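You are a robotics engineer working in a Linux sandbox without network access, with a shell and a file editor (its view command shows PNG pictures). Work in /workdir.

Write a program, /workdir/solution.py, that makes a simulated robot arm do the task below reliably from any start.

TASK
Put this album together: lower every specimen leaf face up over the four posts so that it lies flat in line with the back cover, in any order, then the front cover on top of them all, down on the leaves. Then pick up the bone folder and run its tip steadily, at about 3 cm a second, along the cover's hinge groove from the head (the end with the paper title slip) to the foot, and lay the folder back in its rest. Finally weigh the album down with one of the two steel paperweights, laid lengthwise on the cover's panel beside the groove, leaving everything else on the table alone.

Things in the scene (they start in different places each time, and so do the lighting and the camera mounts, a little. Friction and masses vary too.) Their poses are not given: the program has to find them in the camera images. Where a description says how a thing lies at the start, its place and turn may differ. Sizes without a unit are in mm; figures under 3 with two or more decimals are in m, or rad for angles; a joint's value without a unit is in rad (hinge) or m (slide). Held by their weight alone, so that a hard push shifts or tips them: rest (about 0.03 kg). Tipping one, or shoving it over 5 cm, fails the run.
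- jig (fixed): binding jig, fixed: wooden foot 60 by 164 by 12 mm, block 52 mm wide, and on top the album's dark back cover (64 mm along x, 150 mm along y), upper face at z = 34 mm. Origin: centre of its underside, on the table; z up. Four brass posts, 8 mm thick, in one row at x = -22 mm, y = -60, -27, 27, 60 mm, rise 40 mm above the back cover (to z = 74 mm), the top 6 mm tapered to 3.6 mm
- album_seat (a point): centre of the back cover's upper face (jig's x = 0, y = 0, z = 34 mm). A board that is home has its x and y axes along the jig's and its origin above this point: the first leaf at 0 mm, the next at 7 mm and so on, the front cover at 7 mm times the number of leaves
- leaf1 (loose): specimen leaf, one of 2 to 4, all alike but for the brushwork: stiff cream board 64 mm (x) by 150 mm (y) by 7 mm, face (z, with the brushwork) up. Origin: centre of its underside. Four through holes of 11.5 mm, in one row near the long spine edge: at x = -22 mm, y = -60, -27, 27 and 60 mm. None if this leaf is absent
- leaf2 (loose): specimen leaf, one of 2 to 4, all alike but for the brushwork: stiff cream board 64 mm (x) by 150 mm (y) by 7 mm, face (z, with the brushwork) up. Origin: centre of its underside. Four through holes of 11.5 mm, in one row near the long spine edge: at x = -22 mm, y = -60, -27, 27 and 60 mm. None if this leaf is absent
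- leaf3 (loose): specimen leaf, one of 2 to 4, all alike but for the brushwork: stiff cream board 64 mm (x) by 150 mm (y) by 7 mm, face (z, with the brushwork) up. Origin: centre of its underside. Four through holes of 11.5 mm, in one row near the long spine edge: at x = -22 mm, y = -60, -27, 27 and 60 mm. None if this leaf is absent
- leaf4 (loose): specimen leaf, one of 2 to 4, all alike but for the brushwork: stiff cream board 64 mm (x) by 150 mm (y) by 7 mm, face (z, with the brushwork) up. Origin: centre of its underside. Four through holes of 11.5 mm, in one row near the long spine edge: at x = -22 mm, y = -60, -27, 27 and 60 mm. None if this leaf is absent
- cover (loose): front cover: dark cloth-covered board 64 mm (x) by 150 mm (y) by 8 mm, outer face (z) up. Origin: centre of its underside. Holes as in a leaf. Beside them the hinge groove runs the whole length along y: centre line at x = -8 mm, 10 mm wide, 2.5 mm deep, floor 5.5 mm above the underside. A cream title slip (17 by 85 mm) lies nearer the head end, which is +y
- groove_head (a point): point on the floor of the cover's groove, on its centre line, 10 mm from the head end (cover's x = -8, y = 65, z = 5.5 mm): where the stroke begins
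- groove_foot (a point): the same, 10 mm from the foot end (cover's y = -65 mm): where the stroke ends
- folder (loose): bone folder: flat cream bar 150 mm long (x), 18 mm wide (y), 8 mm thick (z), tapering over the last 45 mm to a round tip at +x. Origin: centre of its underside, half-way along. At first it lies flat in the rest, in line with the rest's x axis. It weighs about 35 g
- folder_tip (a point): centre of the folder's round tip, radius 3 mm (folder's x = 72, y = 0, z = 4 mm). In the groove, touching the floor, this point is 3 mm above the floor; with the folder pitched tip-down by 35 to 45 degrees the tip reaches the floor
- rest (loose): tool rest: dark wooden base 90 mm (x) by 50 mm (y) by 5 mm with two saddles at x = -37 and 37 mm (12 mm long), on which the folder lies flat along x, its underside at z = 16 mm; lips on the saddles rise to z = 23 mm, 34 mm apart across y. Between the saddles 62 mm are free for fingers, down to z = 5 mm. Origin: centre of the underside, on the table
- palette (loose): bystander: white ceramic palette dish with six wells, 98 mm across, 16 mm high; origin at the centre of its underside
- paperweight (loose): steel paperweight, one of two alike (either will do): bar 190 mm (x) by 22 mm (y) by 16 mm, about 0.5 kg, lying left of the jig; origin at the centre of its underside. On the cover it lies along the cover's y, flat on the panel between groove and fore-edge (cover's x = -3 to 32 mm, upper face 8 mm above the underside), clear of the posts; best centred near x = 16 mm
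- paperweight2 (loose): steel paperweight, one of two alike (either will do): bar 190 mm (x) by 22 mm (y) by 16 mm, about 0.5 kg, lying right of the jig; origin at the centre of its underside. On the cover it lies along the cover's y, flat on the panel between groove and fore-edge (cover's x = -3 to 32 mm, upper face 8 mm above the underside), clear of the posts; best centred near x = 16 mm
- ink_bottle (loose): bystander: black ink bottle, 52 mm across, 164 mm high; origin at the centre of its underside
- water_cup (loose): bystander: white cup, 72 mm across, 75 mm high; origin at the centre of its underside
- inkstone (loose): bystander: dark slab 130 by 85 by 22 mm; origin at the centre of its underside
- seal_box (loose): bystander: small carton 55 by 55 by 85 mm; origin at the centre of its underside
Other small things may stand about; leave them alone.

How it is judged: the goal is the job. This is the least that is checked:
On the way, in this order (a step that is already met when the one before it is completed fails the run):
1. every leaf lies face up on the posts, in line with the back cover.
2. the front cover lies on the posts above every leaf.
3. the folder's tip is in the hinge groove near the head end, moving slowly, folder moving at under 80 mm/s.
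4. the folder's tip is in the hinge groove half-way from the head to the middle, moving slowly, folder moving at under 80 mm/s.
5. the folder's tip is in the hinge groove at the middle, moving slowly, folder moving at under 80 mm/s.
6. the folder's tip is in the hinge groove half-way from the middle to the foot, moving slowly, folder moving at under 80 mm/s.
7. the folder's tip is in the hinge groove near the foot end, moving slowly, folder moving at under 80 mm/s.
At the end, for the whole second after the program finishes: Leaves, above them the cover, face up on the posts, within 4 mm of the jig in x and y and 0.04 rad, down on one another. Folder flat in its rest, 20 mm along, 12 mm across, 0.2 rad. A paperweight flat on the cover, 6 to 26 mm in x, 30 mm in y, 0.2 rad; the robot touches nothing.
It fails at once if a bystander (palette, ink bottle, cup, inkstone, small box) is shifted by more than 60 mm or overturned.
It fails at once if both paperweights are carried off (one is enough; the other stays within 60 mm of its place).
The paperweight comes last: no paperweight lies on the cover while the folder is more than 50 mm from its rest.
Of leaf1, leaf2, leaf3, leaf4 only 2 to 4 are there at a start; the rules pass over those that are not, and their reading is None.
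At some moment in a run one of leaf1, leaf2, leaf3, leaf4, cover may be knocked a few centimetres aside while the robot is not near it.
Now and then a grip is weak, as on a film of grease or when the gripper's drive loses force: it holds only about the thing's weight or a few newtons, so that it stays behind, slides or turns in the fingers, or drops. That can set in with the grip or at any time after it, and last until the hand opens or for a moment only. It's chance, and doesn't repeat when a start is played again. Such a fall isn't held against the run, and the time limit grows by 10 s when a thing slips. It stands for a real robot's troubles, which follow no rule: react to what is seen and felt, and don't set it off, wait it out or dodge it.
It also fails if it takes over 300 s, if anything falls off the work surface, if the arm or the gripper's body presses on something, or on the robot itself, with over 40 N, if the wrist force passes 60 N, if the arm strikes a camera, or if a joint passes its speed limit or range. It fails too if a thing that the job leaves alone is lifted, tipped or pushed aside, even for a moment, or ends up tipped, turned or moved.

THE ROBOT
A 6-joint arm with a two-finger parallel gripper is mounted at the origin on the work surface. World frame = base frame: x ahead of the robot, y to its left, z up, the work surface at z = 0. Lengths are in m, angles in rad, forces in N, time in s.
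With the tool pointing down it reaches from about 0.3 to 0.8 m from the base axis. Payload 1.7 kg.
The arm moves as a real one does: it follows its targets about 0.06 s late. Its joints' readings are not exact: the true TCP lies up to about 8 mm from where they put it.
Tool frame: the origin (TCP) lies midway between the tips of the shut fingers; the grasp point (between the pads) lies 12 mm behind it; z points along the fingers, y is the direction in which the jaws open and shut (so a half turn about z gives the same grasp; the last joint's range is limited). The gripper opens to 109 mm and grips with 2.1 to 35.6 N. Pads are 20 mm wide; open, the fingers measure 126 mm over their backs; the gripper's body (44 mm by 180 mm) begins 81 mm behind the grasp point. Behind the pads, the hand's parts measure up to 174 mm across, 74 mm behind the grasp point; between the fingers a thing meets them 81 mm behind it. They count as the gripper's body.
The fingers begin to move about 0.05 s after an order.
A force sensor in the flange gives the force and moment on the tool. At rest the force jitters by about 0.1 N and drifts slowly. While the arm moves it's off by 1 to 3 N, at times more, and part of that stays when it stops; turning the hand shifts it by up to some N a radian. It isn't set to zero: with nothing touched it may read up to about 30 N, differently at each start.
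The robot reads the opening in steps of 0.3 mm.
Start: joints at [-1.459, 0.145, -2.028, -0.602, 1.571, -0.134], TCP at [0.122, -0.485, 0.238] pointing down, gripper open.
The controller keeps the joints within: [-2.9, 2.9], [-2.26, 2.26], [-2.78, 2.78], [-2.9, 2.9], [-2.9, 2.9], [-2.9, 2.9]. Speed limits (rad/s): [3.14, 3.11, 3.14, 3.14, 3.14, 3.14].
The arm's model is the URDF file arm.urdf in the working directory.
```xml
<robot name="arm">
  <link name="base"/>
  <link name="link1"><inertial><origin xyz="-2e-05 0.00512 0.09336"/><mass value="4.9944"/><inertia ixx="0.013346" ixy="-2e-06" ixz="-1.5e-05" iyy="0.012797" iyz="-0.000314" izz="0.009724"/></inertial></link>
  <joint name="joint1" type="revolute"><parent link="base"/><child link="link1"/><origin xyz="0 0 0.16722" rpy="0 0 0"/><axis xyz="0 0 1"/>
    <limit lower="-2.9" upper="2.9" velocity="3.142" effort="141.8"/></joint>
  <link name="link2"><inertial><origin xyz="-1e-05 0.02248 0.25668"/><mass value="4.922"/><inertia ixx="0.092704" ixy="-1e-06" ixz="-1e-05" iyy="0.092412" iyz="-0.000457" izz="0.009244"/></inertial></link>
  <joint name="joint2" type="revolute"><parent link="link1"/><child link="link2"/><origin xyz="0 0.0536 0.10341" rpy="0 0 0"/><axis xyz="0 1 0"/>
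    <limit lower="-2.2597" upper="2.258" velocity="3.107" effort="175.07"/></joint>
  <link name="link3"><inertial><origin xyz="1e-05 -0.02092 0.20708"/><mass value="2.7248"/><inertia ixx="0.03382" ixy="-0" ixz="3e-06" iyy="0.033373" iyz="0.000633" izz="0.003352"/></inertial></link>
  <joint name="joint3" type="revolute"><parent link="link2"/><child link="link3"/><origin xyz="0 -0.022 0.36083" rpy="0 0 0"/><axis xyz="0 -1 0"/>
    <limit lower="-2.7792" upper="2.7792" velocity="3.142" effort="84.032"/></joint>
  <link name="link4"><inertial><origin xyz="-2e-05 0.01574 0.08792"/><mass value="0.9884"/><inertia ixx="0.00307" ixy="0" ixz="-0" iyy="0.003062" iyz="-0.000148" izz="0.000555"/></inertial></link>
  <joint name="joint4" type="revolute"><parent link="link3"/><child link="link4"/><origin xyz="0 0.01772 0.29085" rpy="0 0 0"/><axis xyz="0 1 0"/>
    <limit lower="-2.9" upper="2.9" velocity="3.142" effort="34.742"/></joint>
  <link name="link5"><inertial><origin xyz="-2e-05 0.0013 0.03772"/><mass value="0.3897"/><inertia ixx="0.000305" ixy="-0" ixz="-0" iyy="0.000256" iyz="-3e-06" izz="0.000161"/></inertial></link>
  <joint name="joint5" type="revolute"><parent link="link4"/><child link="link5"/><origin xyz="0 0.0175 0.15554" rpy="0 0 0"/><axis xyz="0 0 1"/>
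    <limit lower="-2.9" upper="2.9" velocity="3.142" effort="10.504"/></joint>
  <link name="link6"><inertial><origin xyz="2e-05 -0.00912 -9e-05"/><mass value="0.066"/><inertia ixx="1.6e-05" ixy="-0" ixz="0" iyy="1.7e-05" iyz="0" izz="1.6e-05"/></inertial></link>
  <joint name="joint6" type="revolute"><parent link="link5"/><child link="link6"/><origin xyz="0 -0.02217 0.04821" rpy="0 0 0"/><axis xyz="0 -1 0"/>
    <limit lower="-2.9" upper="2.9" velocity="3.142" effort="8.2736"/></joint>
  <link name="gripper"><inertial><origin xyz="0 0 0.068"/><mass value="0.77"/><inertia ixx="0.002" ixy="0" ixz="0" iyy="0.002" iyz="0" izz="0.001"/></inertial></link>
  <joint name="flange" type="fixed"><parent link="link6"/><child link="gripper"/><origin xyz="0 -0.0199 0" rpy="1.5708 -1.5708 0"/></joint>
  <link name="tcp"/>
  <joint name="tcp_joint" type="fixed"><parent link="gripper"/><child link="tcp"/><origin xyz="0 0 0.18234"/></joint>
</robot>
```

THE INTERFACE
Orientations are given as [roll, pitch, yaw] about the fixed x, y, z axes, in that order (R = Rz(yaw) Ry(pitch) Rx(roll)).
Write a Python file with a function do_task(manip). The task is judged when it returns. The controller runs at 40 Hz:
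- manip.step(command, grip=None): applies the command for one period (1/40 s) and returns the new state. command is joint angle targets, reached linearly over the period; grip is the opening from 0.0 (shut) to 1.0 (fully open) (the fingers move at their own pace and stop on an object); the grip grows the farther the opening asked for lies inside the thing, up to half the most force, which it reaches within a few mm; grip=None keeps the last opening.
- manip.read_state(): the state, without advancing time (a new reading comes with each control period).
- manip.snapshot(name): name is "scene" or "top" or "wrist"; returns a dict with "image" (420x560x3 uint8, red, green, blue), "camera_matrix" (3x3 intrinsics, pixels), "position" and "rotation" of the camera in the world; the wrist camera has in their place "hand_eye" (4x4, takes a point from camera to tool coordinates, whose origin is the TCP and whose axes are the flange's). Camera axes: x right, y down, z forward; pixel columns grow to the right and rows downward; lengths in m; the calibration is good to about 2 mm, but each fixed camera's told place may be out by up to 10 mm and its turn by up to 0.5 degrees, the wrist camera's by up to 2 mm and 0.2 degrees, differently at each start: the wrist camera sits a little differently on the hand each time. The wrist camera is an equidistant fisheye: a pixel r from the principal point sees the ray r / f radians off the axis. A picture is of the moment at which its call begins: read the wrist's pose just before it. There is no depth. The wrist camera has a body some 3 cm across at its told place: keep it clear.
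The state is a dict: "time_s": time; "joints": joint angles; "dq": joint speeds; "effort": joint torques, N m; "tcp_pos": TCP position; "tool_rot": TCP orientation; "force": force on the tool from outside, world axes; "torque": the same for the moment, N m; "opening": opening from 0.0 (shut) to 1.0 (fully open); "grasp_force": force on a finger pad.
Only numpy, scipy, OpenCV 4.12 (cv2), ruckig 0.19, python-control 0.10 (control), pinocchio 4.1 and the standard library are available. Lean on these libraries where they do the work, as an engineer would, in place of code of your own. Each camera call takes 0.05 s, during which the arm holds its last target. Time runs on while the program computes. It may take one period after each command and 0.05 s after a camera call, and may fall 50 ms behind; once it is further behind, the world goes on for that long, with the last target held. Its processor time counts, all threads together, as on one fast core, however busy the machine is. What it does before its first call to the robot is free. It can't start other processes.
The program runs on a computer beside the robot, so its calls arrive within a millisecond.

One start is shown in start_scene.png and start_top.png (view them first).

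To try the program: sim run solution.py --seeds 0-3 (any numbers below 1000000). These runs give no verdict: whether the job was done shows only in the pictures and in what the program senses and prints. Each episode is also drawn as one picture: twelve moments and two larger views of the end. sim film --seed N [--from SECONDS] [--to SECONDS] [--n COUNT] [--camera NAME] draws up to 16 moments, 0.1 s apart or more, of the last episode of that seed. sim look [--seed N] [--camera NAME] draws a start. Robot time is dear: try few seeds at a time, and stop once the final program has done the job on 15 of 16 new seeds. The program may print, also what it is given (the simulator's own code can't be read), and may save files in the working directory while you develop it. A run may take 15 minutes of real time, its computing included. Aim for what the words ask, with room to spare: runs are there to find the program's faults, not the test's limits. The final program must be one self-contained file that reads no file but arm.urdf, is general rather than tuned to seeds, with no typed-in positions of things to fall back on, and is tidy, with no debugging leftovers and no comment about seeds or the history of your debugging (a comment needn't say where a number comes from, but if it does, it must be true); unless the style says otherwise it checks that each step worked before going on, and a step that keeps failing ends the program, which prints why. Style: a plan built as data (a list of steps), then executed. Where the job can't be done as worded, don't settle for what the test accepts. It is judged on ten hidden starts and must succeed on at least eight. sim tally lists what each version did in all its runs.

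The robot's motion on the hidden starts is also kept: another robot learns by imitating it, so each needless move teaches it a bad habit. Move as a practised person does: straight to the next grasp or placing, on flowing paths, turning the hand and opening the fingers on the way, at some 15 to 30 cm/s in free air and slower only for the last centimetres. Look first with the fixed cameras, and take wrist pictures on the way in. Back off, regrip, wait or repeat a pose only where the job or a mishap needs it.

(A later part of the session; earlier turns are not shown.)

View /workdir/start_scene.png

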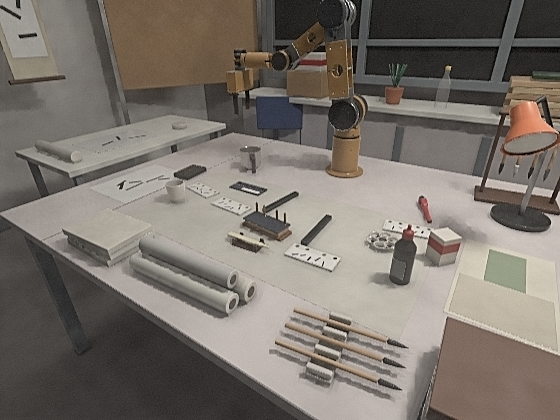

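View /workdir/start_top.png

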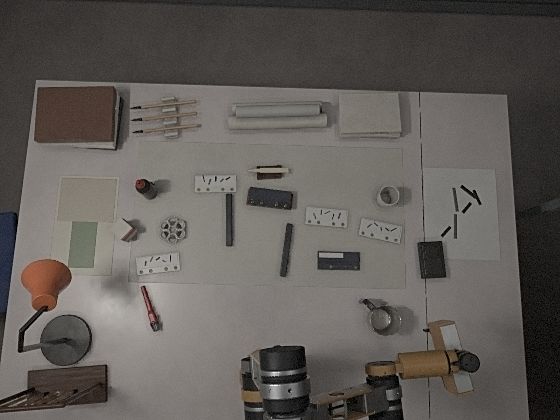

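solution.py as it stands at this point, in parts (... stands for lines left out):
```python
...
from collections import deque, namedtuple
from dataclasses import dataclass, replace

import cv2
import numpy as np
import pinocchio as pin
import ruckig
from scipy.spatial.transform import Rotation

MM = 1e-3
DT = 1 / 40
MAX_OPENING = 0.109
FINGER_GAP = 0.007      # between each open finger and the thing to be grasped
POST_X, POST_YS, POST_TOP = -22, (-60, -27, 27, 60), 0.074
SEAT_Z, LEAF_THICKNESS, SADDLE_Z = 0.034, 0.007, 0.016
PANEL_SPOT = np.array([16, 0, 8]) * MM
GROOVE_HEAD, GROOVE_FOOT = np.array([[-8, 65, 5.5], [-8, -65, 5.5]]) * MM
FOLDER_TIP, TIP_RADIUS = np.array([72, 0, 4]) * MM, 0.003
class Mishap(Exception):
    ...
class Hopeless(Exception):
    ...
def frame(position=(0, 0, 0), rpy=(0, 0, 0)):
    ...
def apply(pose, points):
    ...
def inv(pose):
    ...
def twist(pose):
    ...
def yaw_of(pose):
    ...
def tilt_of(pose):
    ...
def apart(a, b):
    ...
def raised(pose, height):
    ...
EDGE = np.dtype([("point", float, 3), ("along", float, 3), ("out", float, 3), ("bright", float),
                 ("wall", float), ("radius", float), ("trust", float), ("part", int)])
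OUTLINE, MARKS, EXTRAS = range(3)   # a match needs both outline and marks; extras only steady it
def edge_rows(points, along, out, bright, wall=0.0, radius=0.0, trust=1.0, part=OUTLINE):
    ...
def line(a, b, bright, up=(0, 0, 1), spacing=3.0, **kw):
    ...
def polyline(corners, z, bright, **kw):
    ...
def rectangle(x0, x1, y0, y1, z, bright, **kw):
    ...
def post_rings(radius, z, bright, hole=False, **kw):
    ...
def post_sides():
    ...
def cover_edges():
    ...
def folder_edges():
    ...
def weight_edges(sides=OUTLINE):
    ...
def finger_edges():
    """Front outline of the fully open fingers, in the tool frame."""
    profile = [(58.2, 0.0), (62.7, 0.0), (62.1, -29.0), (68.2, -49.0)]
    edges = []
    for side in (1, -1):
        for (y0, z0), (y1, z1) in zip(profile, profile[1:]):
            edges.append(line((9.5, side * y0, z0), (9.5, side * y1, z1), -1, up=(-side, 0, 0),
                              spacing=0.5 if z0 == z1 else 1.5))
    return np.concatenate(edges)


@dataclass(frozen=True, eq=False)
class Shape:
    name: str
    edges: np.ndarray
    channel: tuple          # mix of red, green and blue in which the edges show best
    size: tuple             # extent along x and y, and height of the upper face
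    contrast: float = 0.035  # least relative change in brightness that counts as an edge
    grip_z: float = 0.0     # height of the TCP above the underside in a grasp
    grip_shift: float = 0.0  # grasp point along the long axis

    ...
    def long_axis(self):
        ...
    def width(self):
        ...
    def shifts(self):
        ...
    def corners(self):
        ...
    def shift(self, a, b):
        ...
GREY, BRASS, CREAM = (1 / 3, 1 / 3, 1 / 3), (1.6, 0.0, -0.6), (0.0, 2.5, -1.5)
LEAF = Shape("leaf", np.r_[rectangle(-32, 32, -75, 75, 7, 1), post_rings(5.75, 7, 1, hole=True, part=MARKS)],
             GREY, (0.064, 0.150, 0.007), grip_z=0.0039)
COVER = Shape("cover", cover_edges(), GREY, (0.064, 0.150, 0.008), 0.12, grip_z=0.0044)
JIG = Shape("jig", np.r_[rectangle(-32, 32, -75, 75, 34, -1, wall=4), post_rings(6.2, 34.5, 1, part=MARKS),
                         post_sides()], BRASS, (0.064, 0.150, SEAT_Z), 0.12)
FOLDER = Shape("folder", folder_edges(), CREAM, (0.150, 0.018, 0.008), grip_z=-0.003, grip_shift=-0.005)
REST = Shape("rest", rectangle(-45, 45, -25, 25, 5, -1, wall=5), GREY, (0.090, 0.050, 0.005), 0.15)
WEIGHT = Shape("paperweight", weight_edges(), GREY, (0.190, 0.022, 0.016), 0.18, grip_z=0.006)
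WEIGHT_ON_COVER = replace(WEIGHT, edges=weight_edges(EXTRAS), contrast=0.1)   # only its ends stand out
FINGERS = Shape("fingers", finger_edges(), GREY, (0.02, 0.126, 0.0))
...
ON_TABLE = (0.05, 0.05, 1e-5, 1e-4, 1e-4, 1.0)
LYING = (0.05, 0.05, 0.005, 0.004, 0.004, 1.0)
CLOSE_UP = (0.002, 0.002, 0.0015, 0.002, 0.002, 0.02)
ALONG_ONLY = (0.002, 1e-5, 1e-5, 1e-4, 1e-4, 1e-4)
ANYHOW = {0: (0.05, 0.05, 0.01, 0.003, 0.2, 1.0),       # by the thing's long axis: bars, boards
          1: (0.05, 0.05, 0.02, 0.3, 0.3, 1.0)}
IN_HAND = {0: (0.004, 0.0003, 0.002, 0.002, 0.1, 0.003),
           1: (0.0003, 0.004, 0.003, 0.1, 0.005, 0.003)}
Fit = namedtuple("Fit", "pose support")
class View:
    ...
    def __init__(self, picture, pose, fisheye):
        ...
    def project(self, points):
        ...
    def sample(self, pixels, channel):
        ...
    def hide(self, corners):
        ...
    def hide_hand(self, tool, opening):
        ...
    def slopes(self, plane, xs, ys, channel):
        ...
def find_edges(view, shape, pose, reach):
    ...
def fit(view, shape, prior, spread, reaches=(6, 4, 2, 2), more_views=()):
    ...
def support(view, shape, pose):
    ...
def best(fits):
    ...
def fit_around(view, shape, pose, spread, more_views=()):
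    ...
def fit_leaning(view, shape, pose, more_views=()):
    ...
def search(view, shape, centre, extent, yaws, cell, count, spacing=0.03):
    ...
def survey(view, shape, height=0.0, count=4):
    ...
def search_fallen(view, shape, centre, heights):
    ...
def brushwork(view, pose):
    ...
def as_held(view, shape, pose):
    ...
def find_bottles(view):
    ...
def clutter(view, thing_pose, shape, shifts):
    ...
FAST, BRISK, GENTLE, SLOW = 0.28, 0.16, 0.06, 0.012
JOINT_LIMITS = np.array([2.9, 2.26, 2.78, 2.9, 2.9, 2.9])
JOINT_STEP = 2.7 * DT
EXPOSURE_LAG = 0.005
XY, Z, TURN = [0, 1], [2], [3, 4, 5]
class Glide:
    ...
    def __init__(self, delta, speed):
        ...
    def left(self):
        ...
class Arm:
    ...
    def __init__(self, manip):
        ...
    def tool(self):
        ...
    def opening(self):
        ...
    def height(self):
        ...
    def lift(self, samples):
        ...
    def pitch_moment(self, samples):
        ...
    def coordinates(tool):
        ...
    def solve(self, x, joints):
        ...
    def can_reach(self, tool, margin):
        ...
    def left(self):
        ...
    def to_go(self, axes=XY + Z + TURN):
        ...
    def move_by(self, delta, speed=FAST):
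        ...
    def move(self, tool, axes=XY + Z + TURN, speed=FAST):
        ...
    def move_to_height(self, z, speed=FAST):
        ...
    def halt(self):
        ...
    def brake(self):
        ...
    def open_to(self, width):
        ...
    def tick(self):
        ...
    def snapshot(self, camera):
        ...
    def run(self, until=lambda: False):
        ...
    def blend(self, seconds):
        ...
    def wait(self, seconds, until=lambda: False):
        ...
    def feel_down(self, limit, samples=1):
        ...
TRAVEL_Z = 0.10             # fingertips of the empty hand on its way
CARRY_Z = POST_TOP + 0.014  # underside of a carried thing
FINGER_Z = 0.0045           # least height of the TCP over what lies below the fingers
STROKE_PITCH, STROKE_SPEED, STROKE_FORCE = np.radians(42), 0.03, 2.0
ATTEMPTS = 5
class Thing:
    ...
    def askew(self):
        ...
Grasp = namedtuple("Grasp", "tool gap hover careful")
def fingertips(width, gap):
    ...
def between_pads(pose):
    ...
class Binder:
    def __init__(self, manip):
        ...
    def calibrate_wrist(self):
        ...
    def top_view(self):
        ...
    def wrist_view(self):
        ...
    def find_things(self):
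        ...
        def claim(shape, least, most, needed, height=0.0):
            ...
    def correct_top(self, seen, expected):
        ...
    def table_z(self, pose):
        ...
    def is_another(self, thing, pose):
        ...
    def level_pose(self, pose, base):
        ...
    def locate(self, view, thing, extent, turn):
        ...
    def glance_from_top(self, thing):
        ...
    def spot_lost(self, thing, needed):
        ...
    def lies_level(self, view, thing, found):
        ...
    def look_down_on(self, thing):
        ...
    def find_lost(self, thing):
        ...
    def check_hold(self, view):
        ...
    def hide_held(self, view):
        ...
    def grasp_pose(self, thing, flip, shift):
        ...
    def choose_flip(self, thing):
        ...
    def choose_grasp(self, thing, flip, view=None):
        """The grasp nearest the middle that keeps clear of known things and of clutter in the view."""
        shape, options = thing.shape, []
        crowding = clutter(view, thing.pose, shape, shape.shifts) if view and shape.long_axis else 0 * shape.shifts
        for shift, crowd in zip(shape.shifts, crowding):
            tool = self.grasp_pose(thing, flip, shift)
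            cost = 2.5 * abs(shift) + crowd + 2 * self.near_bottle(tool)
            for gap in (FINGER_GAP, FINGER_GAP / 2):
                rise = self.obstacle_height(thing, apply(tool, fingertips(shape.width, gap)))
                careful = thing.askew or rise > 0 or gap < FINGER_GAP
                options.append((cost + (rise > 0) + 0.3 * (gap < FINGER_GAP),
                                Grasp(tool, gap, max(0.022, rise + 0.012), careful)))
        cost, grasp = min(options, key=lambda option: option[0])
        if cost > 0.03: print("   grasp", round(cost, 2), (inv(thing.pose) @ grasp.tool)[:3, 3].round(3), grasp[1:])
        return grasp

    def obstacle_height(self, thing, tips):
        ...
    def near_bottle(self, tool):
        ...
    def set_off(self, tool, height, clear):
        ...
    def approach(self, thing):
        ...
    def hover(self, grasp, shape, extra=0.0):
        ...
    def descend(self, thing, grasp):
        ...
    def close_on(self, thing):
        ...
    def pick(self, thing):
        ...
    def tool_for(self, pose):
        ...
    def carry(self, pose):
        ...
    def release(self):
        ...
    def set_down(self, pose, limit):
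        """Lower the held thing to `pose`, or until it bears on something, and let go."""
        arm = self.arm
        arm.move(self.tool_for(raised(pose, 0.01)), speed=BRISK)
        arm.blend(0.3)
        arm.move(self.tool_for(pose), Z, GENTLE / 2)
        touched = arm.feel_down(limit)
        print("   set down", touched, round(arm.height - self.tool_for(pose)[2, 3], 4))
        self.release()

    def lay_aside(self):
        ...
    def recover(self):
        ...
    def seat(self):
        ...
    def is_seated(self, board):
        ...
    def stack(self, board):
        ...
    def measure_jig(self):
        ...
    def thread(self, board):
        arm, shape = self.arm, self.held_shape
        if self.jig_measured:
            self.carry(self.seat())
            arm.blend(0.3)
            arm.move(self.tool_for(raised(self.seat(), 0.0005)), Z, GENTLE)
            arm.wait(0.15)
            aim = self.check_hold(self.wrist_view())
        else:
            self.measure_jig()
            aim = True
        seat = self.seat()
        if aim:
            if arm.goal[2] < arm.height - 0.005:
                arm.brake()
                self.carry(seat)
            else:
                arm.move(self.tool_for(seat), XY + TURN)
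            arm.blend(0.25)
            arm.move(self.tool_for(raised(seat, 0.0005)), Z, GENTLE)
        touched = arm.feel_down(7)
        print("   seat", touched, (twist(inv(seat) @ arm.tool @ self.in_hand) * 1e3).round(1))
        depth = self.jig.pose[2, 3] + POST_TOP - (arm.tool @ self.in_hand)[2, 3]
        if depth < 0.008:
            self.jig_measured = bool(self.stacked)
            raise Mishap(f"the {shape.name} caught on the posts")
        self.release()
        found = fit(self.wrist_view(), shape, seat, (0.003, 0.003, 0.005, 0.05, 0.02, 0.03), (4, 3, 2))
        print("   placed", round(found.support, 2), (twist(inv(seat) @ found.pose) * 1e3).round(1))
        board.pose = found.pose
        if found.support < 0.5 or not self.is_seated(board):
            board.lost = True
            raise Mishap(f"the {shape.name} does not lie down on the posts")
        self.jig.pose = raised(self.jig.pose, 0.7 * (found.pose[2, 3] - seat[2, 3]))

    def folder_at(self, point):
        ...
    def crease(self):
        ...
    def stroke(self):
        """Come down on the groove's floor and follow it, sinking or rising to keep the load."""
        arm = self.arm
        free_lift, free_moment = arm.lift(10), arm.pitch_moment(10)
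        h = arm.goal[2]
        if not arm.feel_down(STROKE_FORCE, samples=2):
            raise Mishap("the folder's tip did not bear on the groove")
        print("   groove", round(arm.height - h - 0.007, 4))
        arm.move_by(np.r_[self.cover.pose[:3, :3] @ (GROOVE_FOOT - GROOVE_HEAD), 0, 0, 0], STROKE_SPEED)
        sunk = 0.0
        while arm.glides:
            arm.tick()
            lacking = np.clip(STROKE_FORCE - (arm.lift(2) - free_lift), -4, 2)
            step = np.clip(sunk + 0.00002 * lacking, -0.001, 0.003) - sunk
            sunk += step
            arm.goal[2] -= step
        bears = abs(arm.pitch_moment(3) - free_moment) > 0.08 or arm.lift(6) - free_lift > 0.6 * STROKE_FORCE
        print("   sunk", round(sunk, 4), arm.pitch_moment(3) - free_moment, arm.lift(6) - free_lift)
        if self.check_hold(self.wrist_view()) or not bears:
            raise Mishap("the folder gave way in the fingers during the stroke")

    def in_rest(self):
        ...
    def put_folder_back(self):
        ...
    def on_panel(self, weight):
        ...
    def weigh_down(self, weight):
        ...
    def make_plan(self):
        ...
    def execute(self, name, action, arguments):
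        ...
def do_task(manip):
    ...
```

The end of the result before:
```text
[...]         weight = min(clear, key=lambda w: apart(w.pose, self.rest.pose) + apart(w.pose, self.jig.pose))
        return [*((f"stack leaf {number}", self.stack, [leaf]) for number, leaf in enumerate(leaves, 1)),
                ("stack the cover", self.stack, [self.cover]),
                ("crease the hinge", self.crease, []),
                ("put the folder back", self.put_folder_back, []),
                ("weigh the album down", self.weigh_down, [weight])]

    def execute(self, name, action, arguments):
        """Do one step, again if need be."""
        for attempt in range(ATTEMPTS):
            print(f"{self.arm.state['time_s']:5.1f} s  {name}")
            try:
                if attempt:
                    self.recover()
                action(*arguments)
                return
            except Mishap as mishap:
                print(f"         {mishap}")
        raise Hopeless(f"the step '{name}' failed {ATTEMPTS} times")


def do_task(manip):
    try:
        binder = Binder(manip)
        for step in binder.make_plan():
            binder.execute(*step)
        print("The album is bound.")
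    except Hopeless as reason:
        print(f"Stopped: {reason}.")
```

```bash
cd /workdir && cp solution.py solution_prints.py && python3 - <<'E'
import re
s=open('solution.py').read()
out=[]
for l in s.split('\n'):
    if re.search(r'print\("   [a-zA-Z]', l): continue
    out.append(l)
s='\n'.join(out)
def r(a,b):
    global s
    assert s.count(a)==1,(a,s.count(a))
    s=s.replace(a,b)
r("from scipy.spatial.transform import Rotation\n","")
r("        cost, grasp = min(options, key=lambda option: option[0])\n        return grasp\n","        return min(options, key=lambda option: option[0])[1]\n")
r("        touched = arm.feel_down(limit)\n","        arm.feel_down(limit)\n")
r("        touched = arm.feel_down(7)\n","        arm.feel_down(7)\n")
r("        h = arm.goal[2]\n","")
r('''    channel: tuple          # mix of red, green and blue in which the edges show best
    size: tuple             # extent along x and y, and height of the upper face
    contrast: float = 0.035  # least relative change in brightness that counts as an edge
    grip_z: float = 0.0     # height of the TCP above the underside in a grasp
    grip_shift: float = 0.0  # grasp point along the long axis
''','''    channel: tuple              # mix of red, green and blue in which the edges show best
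    size: tuple                 # extent along x and y, and height of the upper face
    contrast: float = 0.035     # least relative change in brightness that counts as an edge
    grip_z: float = 0.0         # height of the TCP above the underside in a grasp
    grip_shift: float = 0.0     # grasp point along the long axis
''')
open('solution.py','w').write(s)
E
grep -n "print(\|Rotation" solution.py; awk 'length>120{print FILENAME": "FNR": "length}' solution.py; python3 -m pyflakes solution.py 2>&1 | head
python3 - <<'E'
import ast,re
s=open('/workdir/solution.py').read()
t=ast.parse(s)
for n in ast.walk(t):
    if isinstance(n,(ast.FunctionDef,ast.ClassDef)):
        if len(re.findall(r'\b'+n.name+r'\b',s))<2: print('unused',n.name)
for n in t.body:
    if isinstance(n,ast.Assign):
        for x in ast.walk(n.targets[0]):
            if isinstance(x,ast.Name) and len(re.findall(r'\b'+x.id+r'\b',s))<2: print('unused',x.id)
for f in ast.walk(t):
    if isinstance(f,ast.FunctionDef):
        st={x.id for x in ast.walk(f) if isinstance(x,ast.Name) and isinstance(x.ctx,ast.Store)}|{a.arg for a in f.args.args}
        ld={x.id for x in ast.walk(f) if isinstance(x,ast.Name) and isinstance(x.ctx,ast.Load)}
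        if st-ld-{'_','self'}: print(f.name, st-ld-{'_','self'})
E
cat dev.py; sim tally | tail -20
```

```text
1271:            print(f"{self.arm.state['time_s']:5.1f} s  {name}")
1278:                print(f"         {mishap}")
1287:        print("The album is bound.")
1289:        print(f"Stopped: {reason}.")
unused do_task
import sys,os,pickle,traceback,time,numpy as np
sys.path.insert(0,'/workdir')
import solution as S
np.set_printoptions(suppress=True,linewidth=200)
DROPS={}
class Rec:
    def __init__(s,m):s.m=m;s.log=[];s.pics=[];s.arm=None;s.b=s.cur=None;s.n=0;s.opening=0;s.done=set();s.drops=DROPS
    def read_state(s):return s.m.read_state()
    def step(s,q,g=None):
        a=s.arm;fake=False
        if a.held_width and s.b.held is not s.cur:s.cur=s.b.held;s.t0=a.state['time_s'];s.n+=1
        if not s.b or not s.b.held:s.cur=None
        if a.held_width and s.n in s.drops and s.n not in s.done and not s.opening and s.drops[s.n](s,a):s.opening=1;s.done.add(s.n);print('   >>> injected drop',s.b.held.shape.name,a.tool[:3,3].round(3))
        if s.opening:
            g=(a.held_width+.012)/.109;s.opening+=1;fake=s.opening>7
            if fake:s.opening=0
        st=s.m.step(q,g)
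        if fake:st=dict(st,opening=0.)
        s.log.append(dict(st,cmd=np.array(q),g=g,ref=a.goal-a.left(),qref=a.joints));return st
    def snapshot(s,n):
        st=s.m.read_state();p=s.m.snapshot(n);s.pics.append(dict(p,state=st,name=n));return p
def do_task(m):
    r=Rec(m);init=S.Arm.__init__
    def i2(a,mm):init(a,mm);r.arm=a
    S.Arm.__init__=i2
    mp=S.Binder.make_plan
    def m2(b):r.b=b;return mp(b)
    S.Binder.make_plan=m2
    try:S.do_task(r)
    except Exception:print(traceback.format_exc())
    tag='%04d'%(abs(int(r.pics[1]['position'][0]*1e7))%10000);print('tag',tag,'end',r.log[-1]['time_s'] if r.log else 0)
    pickle.dump((r.log,r.pics),open('data/run_%s.pkl'%tag,'wb'))
version 1, probe.py: 8 runs, on seeds 0-7; peak wrist force 0 N, highest fall 0 mm, largest shift of a thing to be left alone 0 mm
version 2, probe2.py: 1 runs, on seeds 0; peak wrist force 58 N, highest fall 0 mm, largest shift of a thing to be left alone 0 mm
version 3, dev.py: 9 runs, on seeds 0-5; peak wrist force 19 N, highest fall 1 mm, largest shift of a thing to be left alone 0 mm
version 4, probe3.py: 4 runs, on seeds 3-6; peak wrist force 20 N, highest fall 0 mm, largest shift of a thing to be left alone 0 mm
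version 5, dev.py: 15 runs, on seeds 6-8,12-22; peak wrist force 27 N, highest fall 0 mm, largest shift of a thing to be left alone 0 mm
version 6, drop1.py: 3 runs, on seeds 9-11; peak wrist force 70 N, highest fall 55 mm, largest shift of a thing to be left alone 0 mm
version 7, drop2.py: 6 runs, on seeds 30-35; peak wrist force 19 N, highest fall 78 mm, largest shift of a thing to be left alone 0 mm
The program as it stands hasn't run.
```

```bash
cd /workdir && sim run solution.py --seeds 100-103 2>&1 | tail -80
```

```text
seed 100: ran (52.01 s, 0.76 s of it while the program computed)
  peaks (forces smoothed over 0.04 s; joint_speed as a share of its limit): {'wrist_N': 11.27, 'joint_speed': 0.47}
  printed:
      0.1 s  stack leaf 1
      8.5 s  stack leaf 2
     14.7 s  stack leaf 3
     20.5 s  stack leaf 4
     25.9 s  stack the cover
     31.9 s  crease the hinge
     41.2 s  put the folder back
     44.0 s  weigh the album down
    The album is bound.
seed 101: ran (41.4 s, 0.78 s of it while the program computed)
  peaks (forces smoothed over 0.04 s; joint_speed as a share of its limit): {'wrist_N': 6.51, 'joint_speed': 0.6}
  printed:
      0.1 s  stack leaf 1
      8.2 s  stack leaf 2
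     14.8 s  stack the cover
     21.6 s  crease the hinge
     31.5 s  put the folder back
     33.8 s  weigh the album down
    The album is bound.
seed 102: ran (53.69 s, 0.79 s of it while the program computed)
  peaks (forces smoothed over 0.04 s; joint_speed as a share of its limit): {'wrist_N': 7.55, 'joint_speed': 0.58}
  printed:
      0.1 s  stack leaf 1
      8.7 s  stack leaf 2
     15.5 s  stack leaf 3
     21.4 s  stack leaf 4
     28.2 s  stack the cover
     34.0 s  crease the hinge
     43.3 s  put the folder back
     46.1 s  weigh the album down
    The album is bound.
seed 103: ran (55.37 s, 0.89 s of it while the program computed)
  peaks (forces smoothed over 0.04 s; joint_speed as a share of its limit): {'wrist_N': 10.15, 'joint_speed': 0.58}
  printed:
      0.1 s  stack leaf 1
      8.3 s  stack leaf 2
             it slipped from the fingers
     12.4 s  stack leaf 2
     18.5 s  stack leaf 3
     24.0 s  stack leaf 4
     30.2 s  stack the cover
     36.5 s  crease the hinge
     45.7 s  put the folder back
     48.0 s  weigh the album down
    The album is bound.
seed 100 drawn, picture: /workdir/pics/film_50_100.png
seed 101 drawn, picture: /workdir/pics/film_50_101.png
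seed 102 drawn, picture: /workdir/pics/film_50_102.png
seed 103 drawn, picture: /workdir/pics/film_50_103.png
4 run
```

View /workdir/pics/film_50_100.png

View /workdir/pics/film_50_103.png

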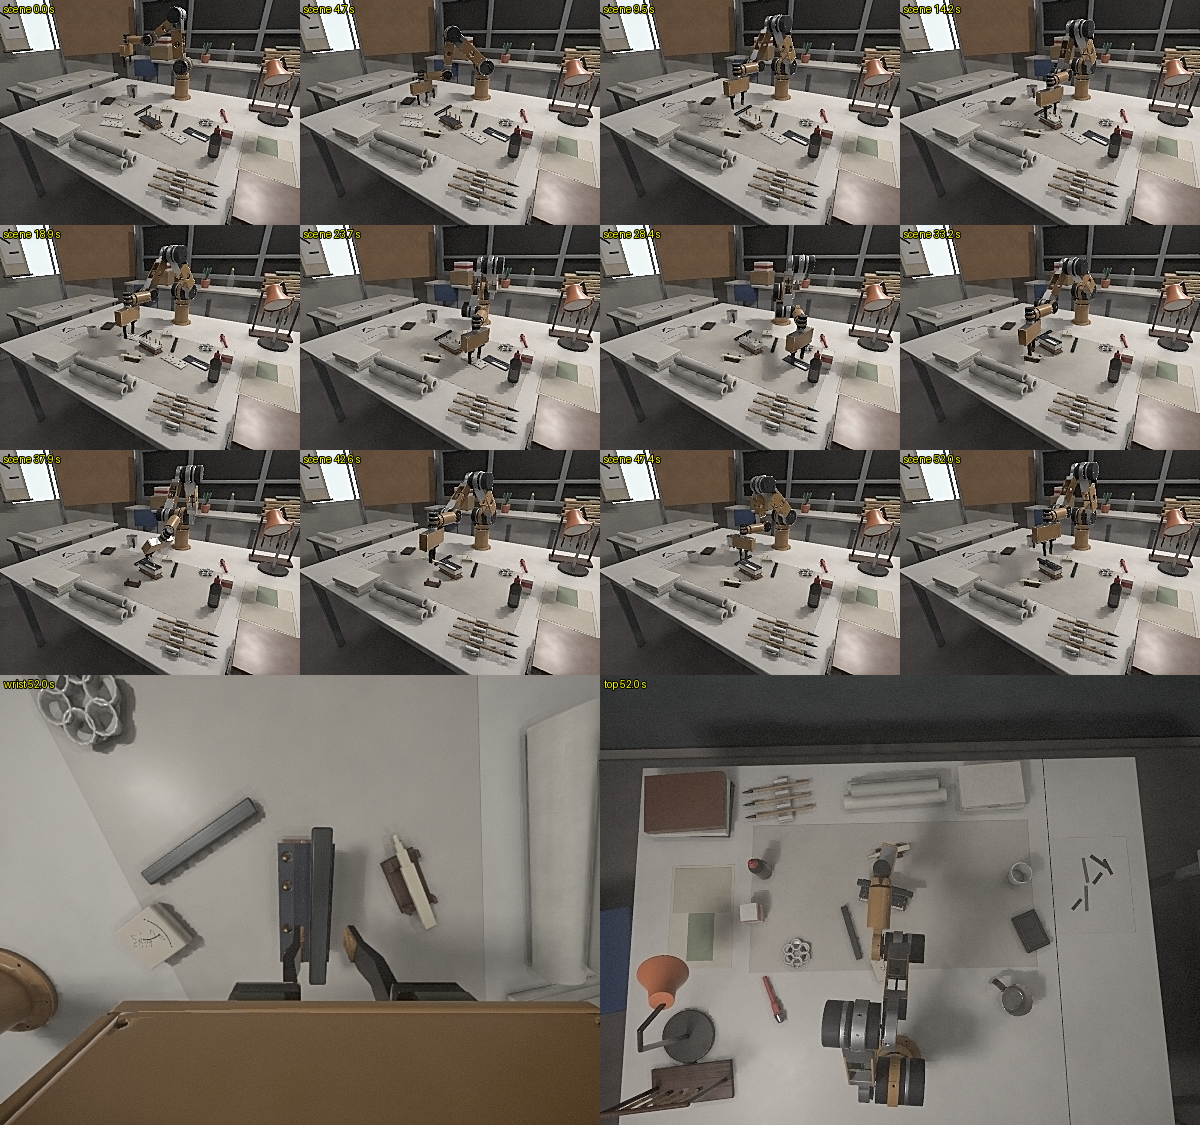

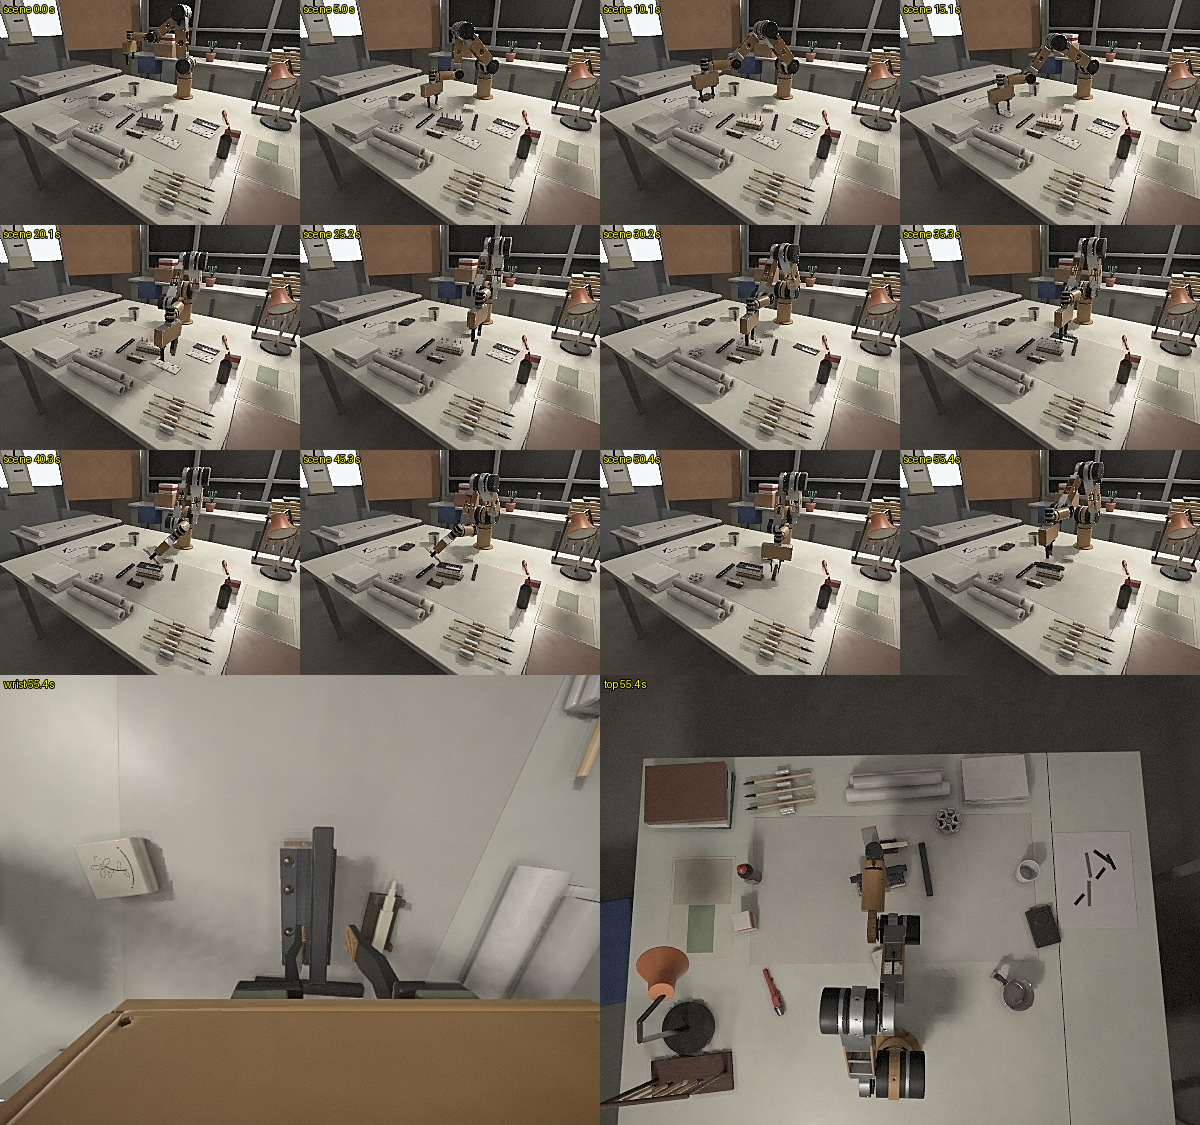

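```bash
cd /workdir && sim run solution.py --seeds 104-109 2>&1 | tail -120
```

```text
seed 104: ran (53.97 s, 0.74 s of it while the program computed)
  peaks (forces smoothed over 0.04 s; joint_speed as a share of its limit): {'wrist_N': 5.89, 'joint_speed': 0.43}
  printed:
      0.1 s  stack leaf 1
      8.4 s  stack leaf 2
     14.8 s  stack leaf 3
     21.3 s  stack the cover
     28.0 s  crease the hinge
             the folder's tip did not bear on the groove
     33.3 s  crease the hinge
     44.6 s  put the folder back
     47.1 s  weigh the album down
    The album is bound.
seed 105: ran (41.2 s, 0.75 s of it while the program computed)
  peaks (forces smoothed over 0.04 s; joint_speed as a share of its limit): {'wrist_N': 7.06, 'joint_speed': 0.47}
  printed:
      0.1 s  stack leaf 1
      8.6 s  stack leaf 2
     15.2 s  stack the cover
     21.5 s  crease the hinge
     30.9 s  put the folder back
     33.2 s  weigh the album down
    The album is bound.
seed 106: ran (40.66 s, 0.73 s of it while the program computed)
  peaks (forces smoothed over 0.04 s; joint_speed as a share of its limit): {'wrist_N': 5.83, 'joint_speed': 0.62}
  printed:
      0.1 s  stack leaf 1
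      8.3 s  stack leaf 2
     14.4 s  stack the cover
     21.2 s  crease the hinge
     30.7 s  put the folder back
     33.1 s  weigh the album down
    The album is bound.
seed 107: ran (60.13 s, 1.88 s of it while the program computed)
  peaks (forces smoothed over 0.04 s; joint_speed as a share of its limit): {'wrist_N': 8.75, 'joint_speed': 0.58}
  printed:
      0.1 s  stack leaf 1
      8.4 s  stack leaf 2
     14.2 s  stack leaf 3
     20.8 s  stack the cover
     27.5 s  crease the hinge
     37.6 s  put the folder back
     40.3 s  weigh the album down
             it slipped from the fingers
     43.7 s  weigh the album down
    The album is bound.
seed 108: ran (51.28 s, 0.91 s of it while the program computed)
  peaks (forces smoothed over 0.04 s; joint_speed as a share of its limit): {'wrist_N': 7.78, 'joint_speed': 0.61}
  printed:
      0.1 s  stack leaf 1
      8.3 s  stack leaf 2
             it slipped from the fingers
     12.4 s  stack leaf 2
     18.4 s  stack leaf 3
     24.8 s  stack the cover
     31.7 s  crease the hinge
     41.2 s  put the folder back
     43.7 s  weigh the album down
    The album is bound.
seed 109: ran (42.06 s, 0.78 s of it while the program computed)
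  peaks (forces smoothed over 0.04 s; joint_speed as a share of its limit): {'wrist_N': 6.75, 'joint_speed': 0.57}
  printed:
      0.1 s  stack leaf 1
      8.5 s  stack leaf 2
     16.6 s  stack the cover
     22.4 s  crease the hinge
     32.0 s  put the folder back
     34.5 s  weigh the album down
    The album is bound.
seed 104 drawn, picture: /workdir/pics/film_56_104.png
seed 105 drawn, picture: /workdir/pics/film_56_105.png
seed 106 drawn, picture: /workdir/pics/film_56_106.png
seed 107 drawn, picture: /workdir/pics/film_56_107.png
seed 108 drawn, picture: /workdir/pics/film_56_108.png
seed 109 drawn, picture: /workdir/pics/film_56_109.png
6 run
```

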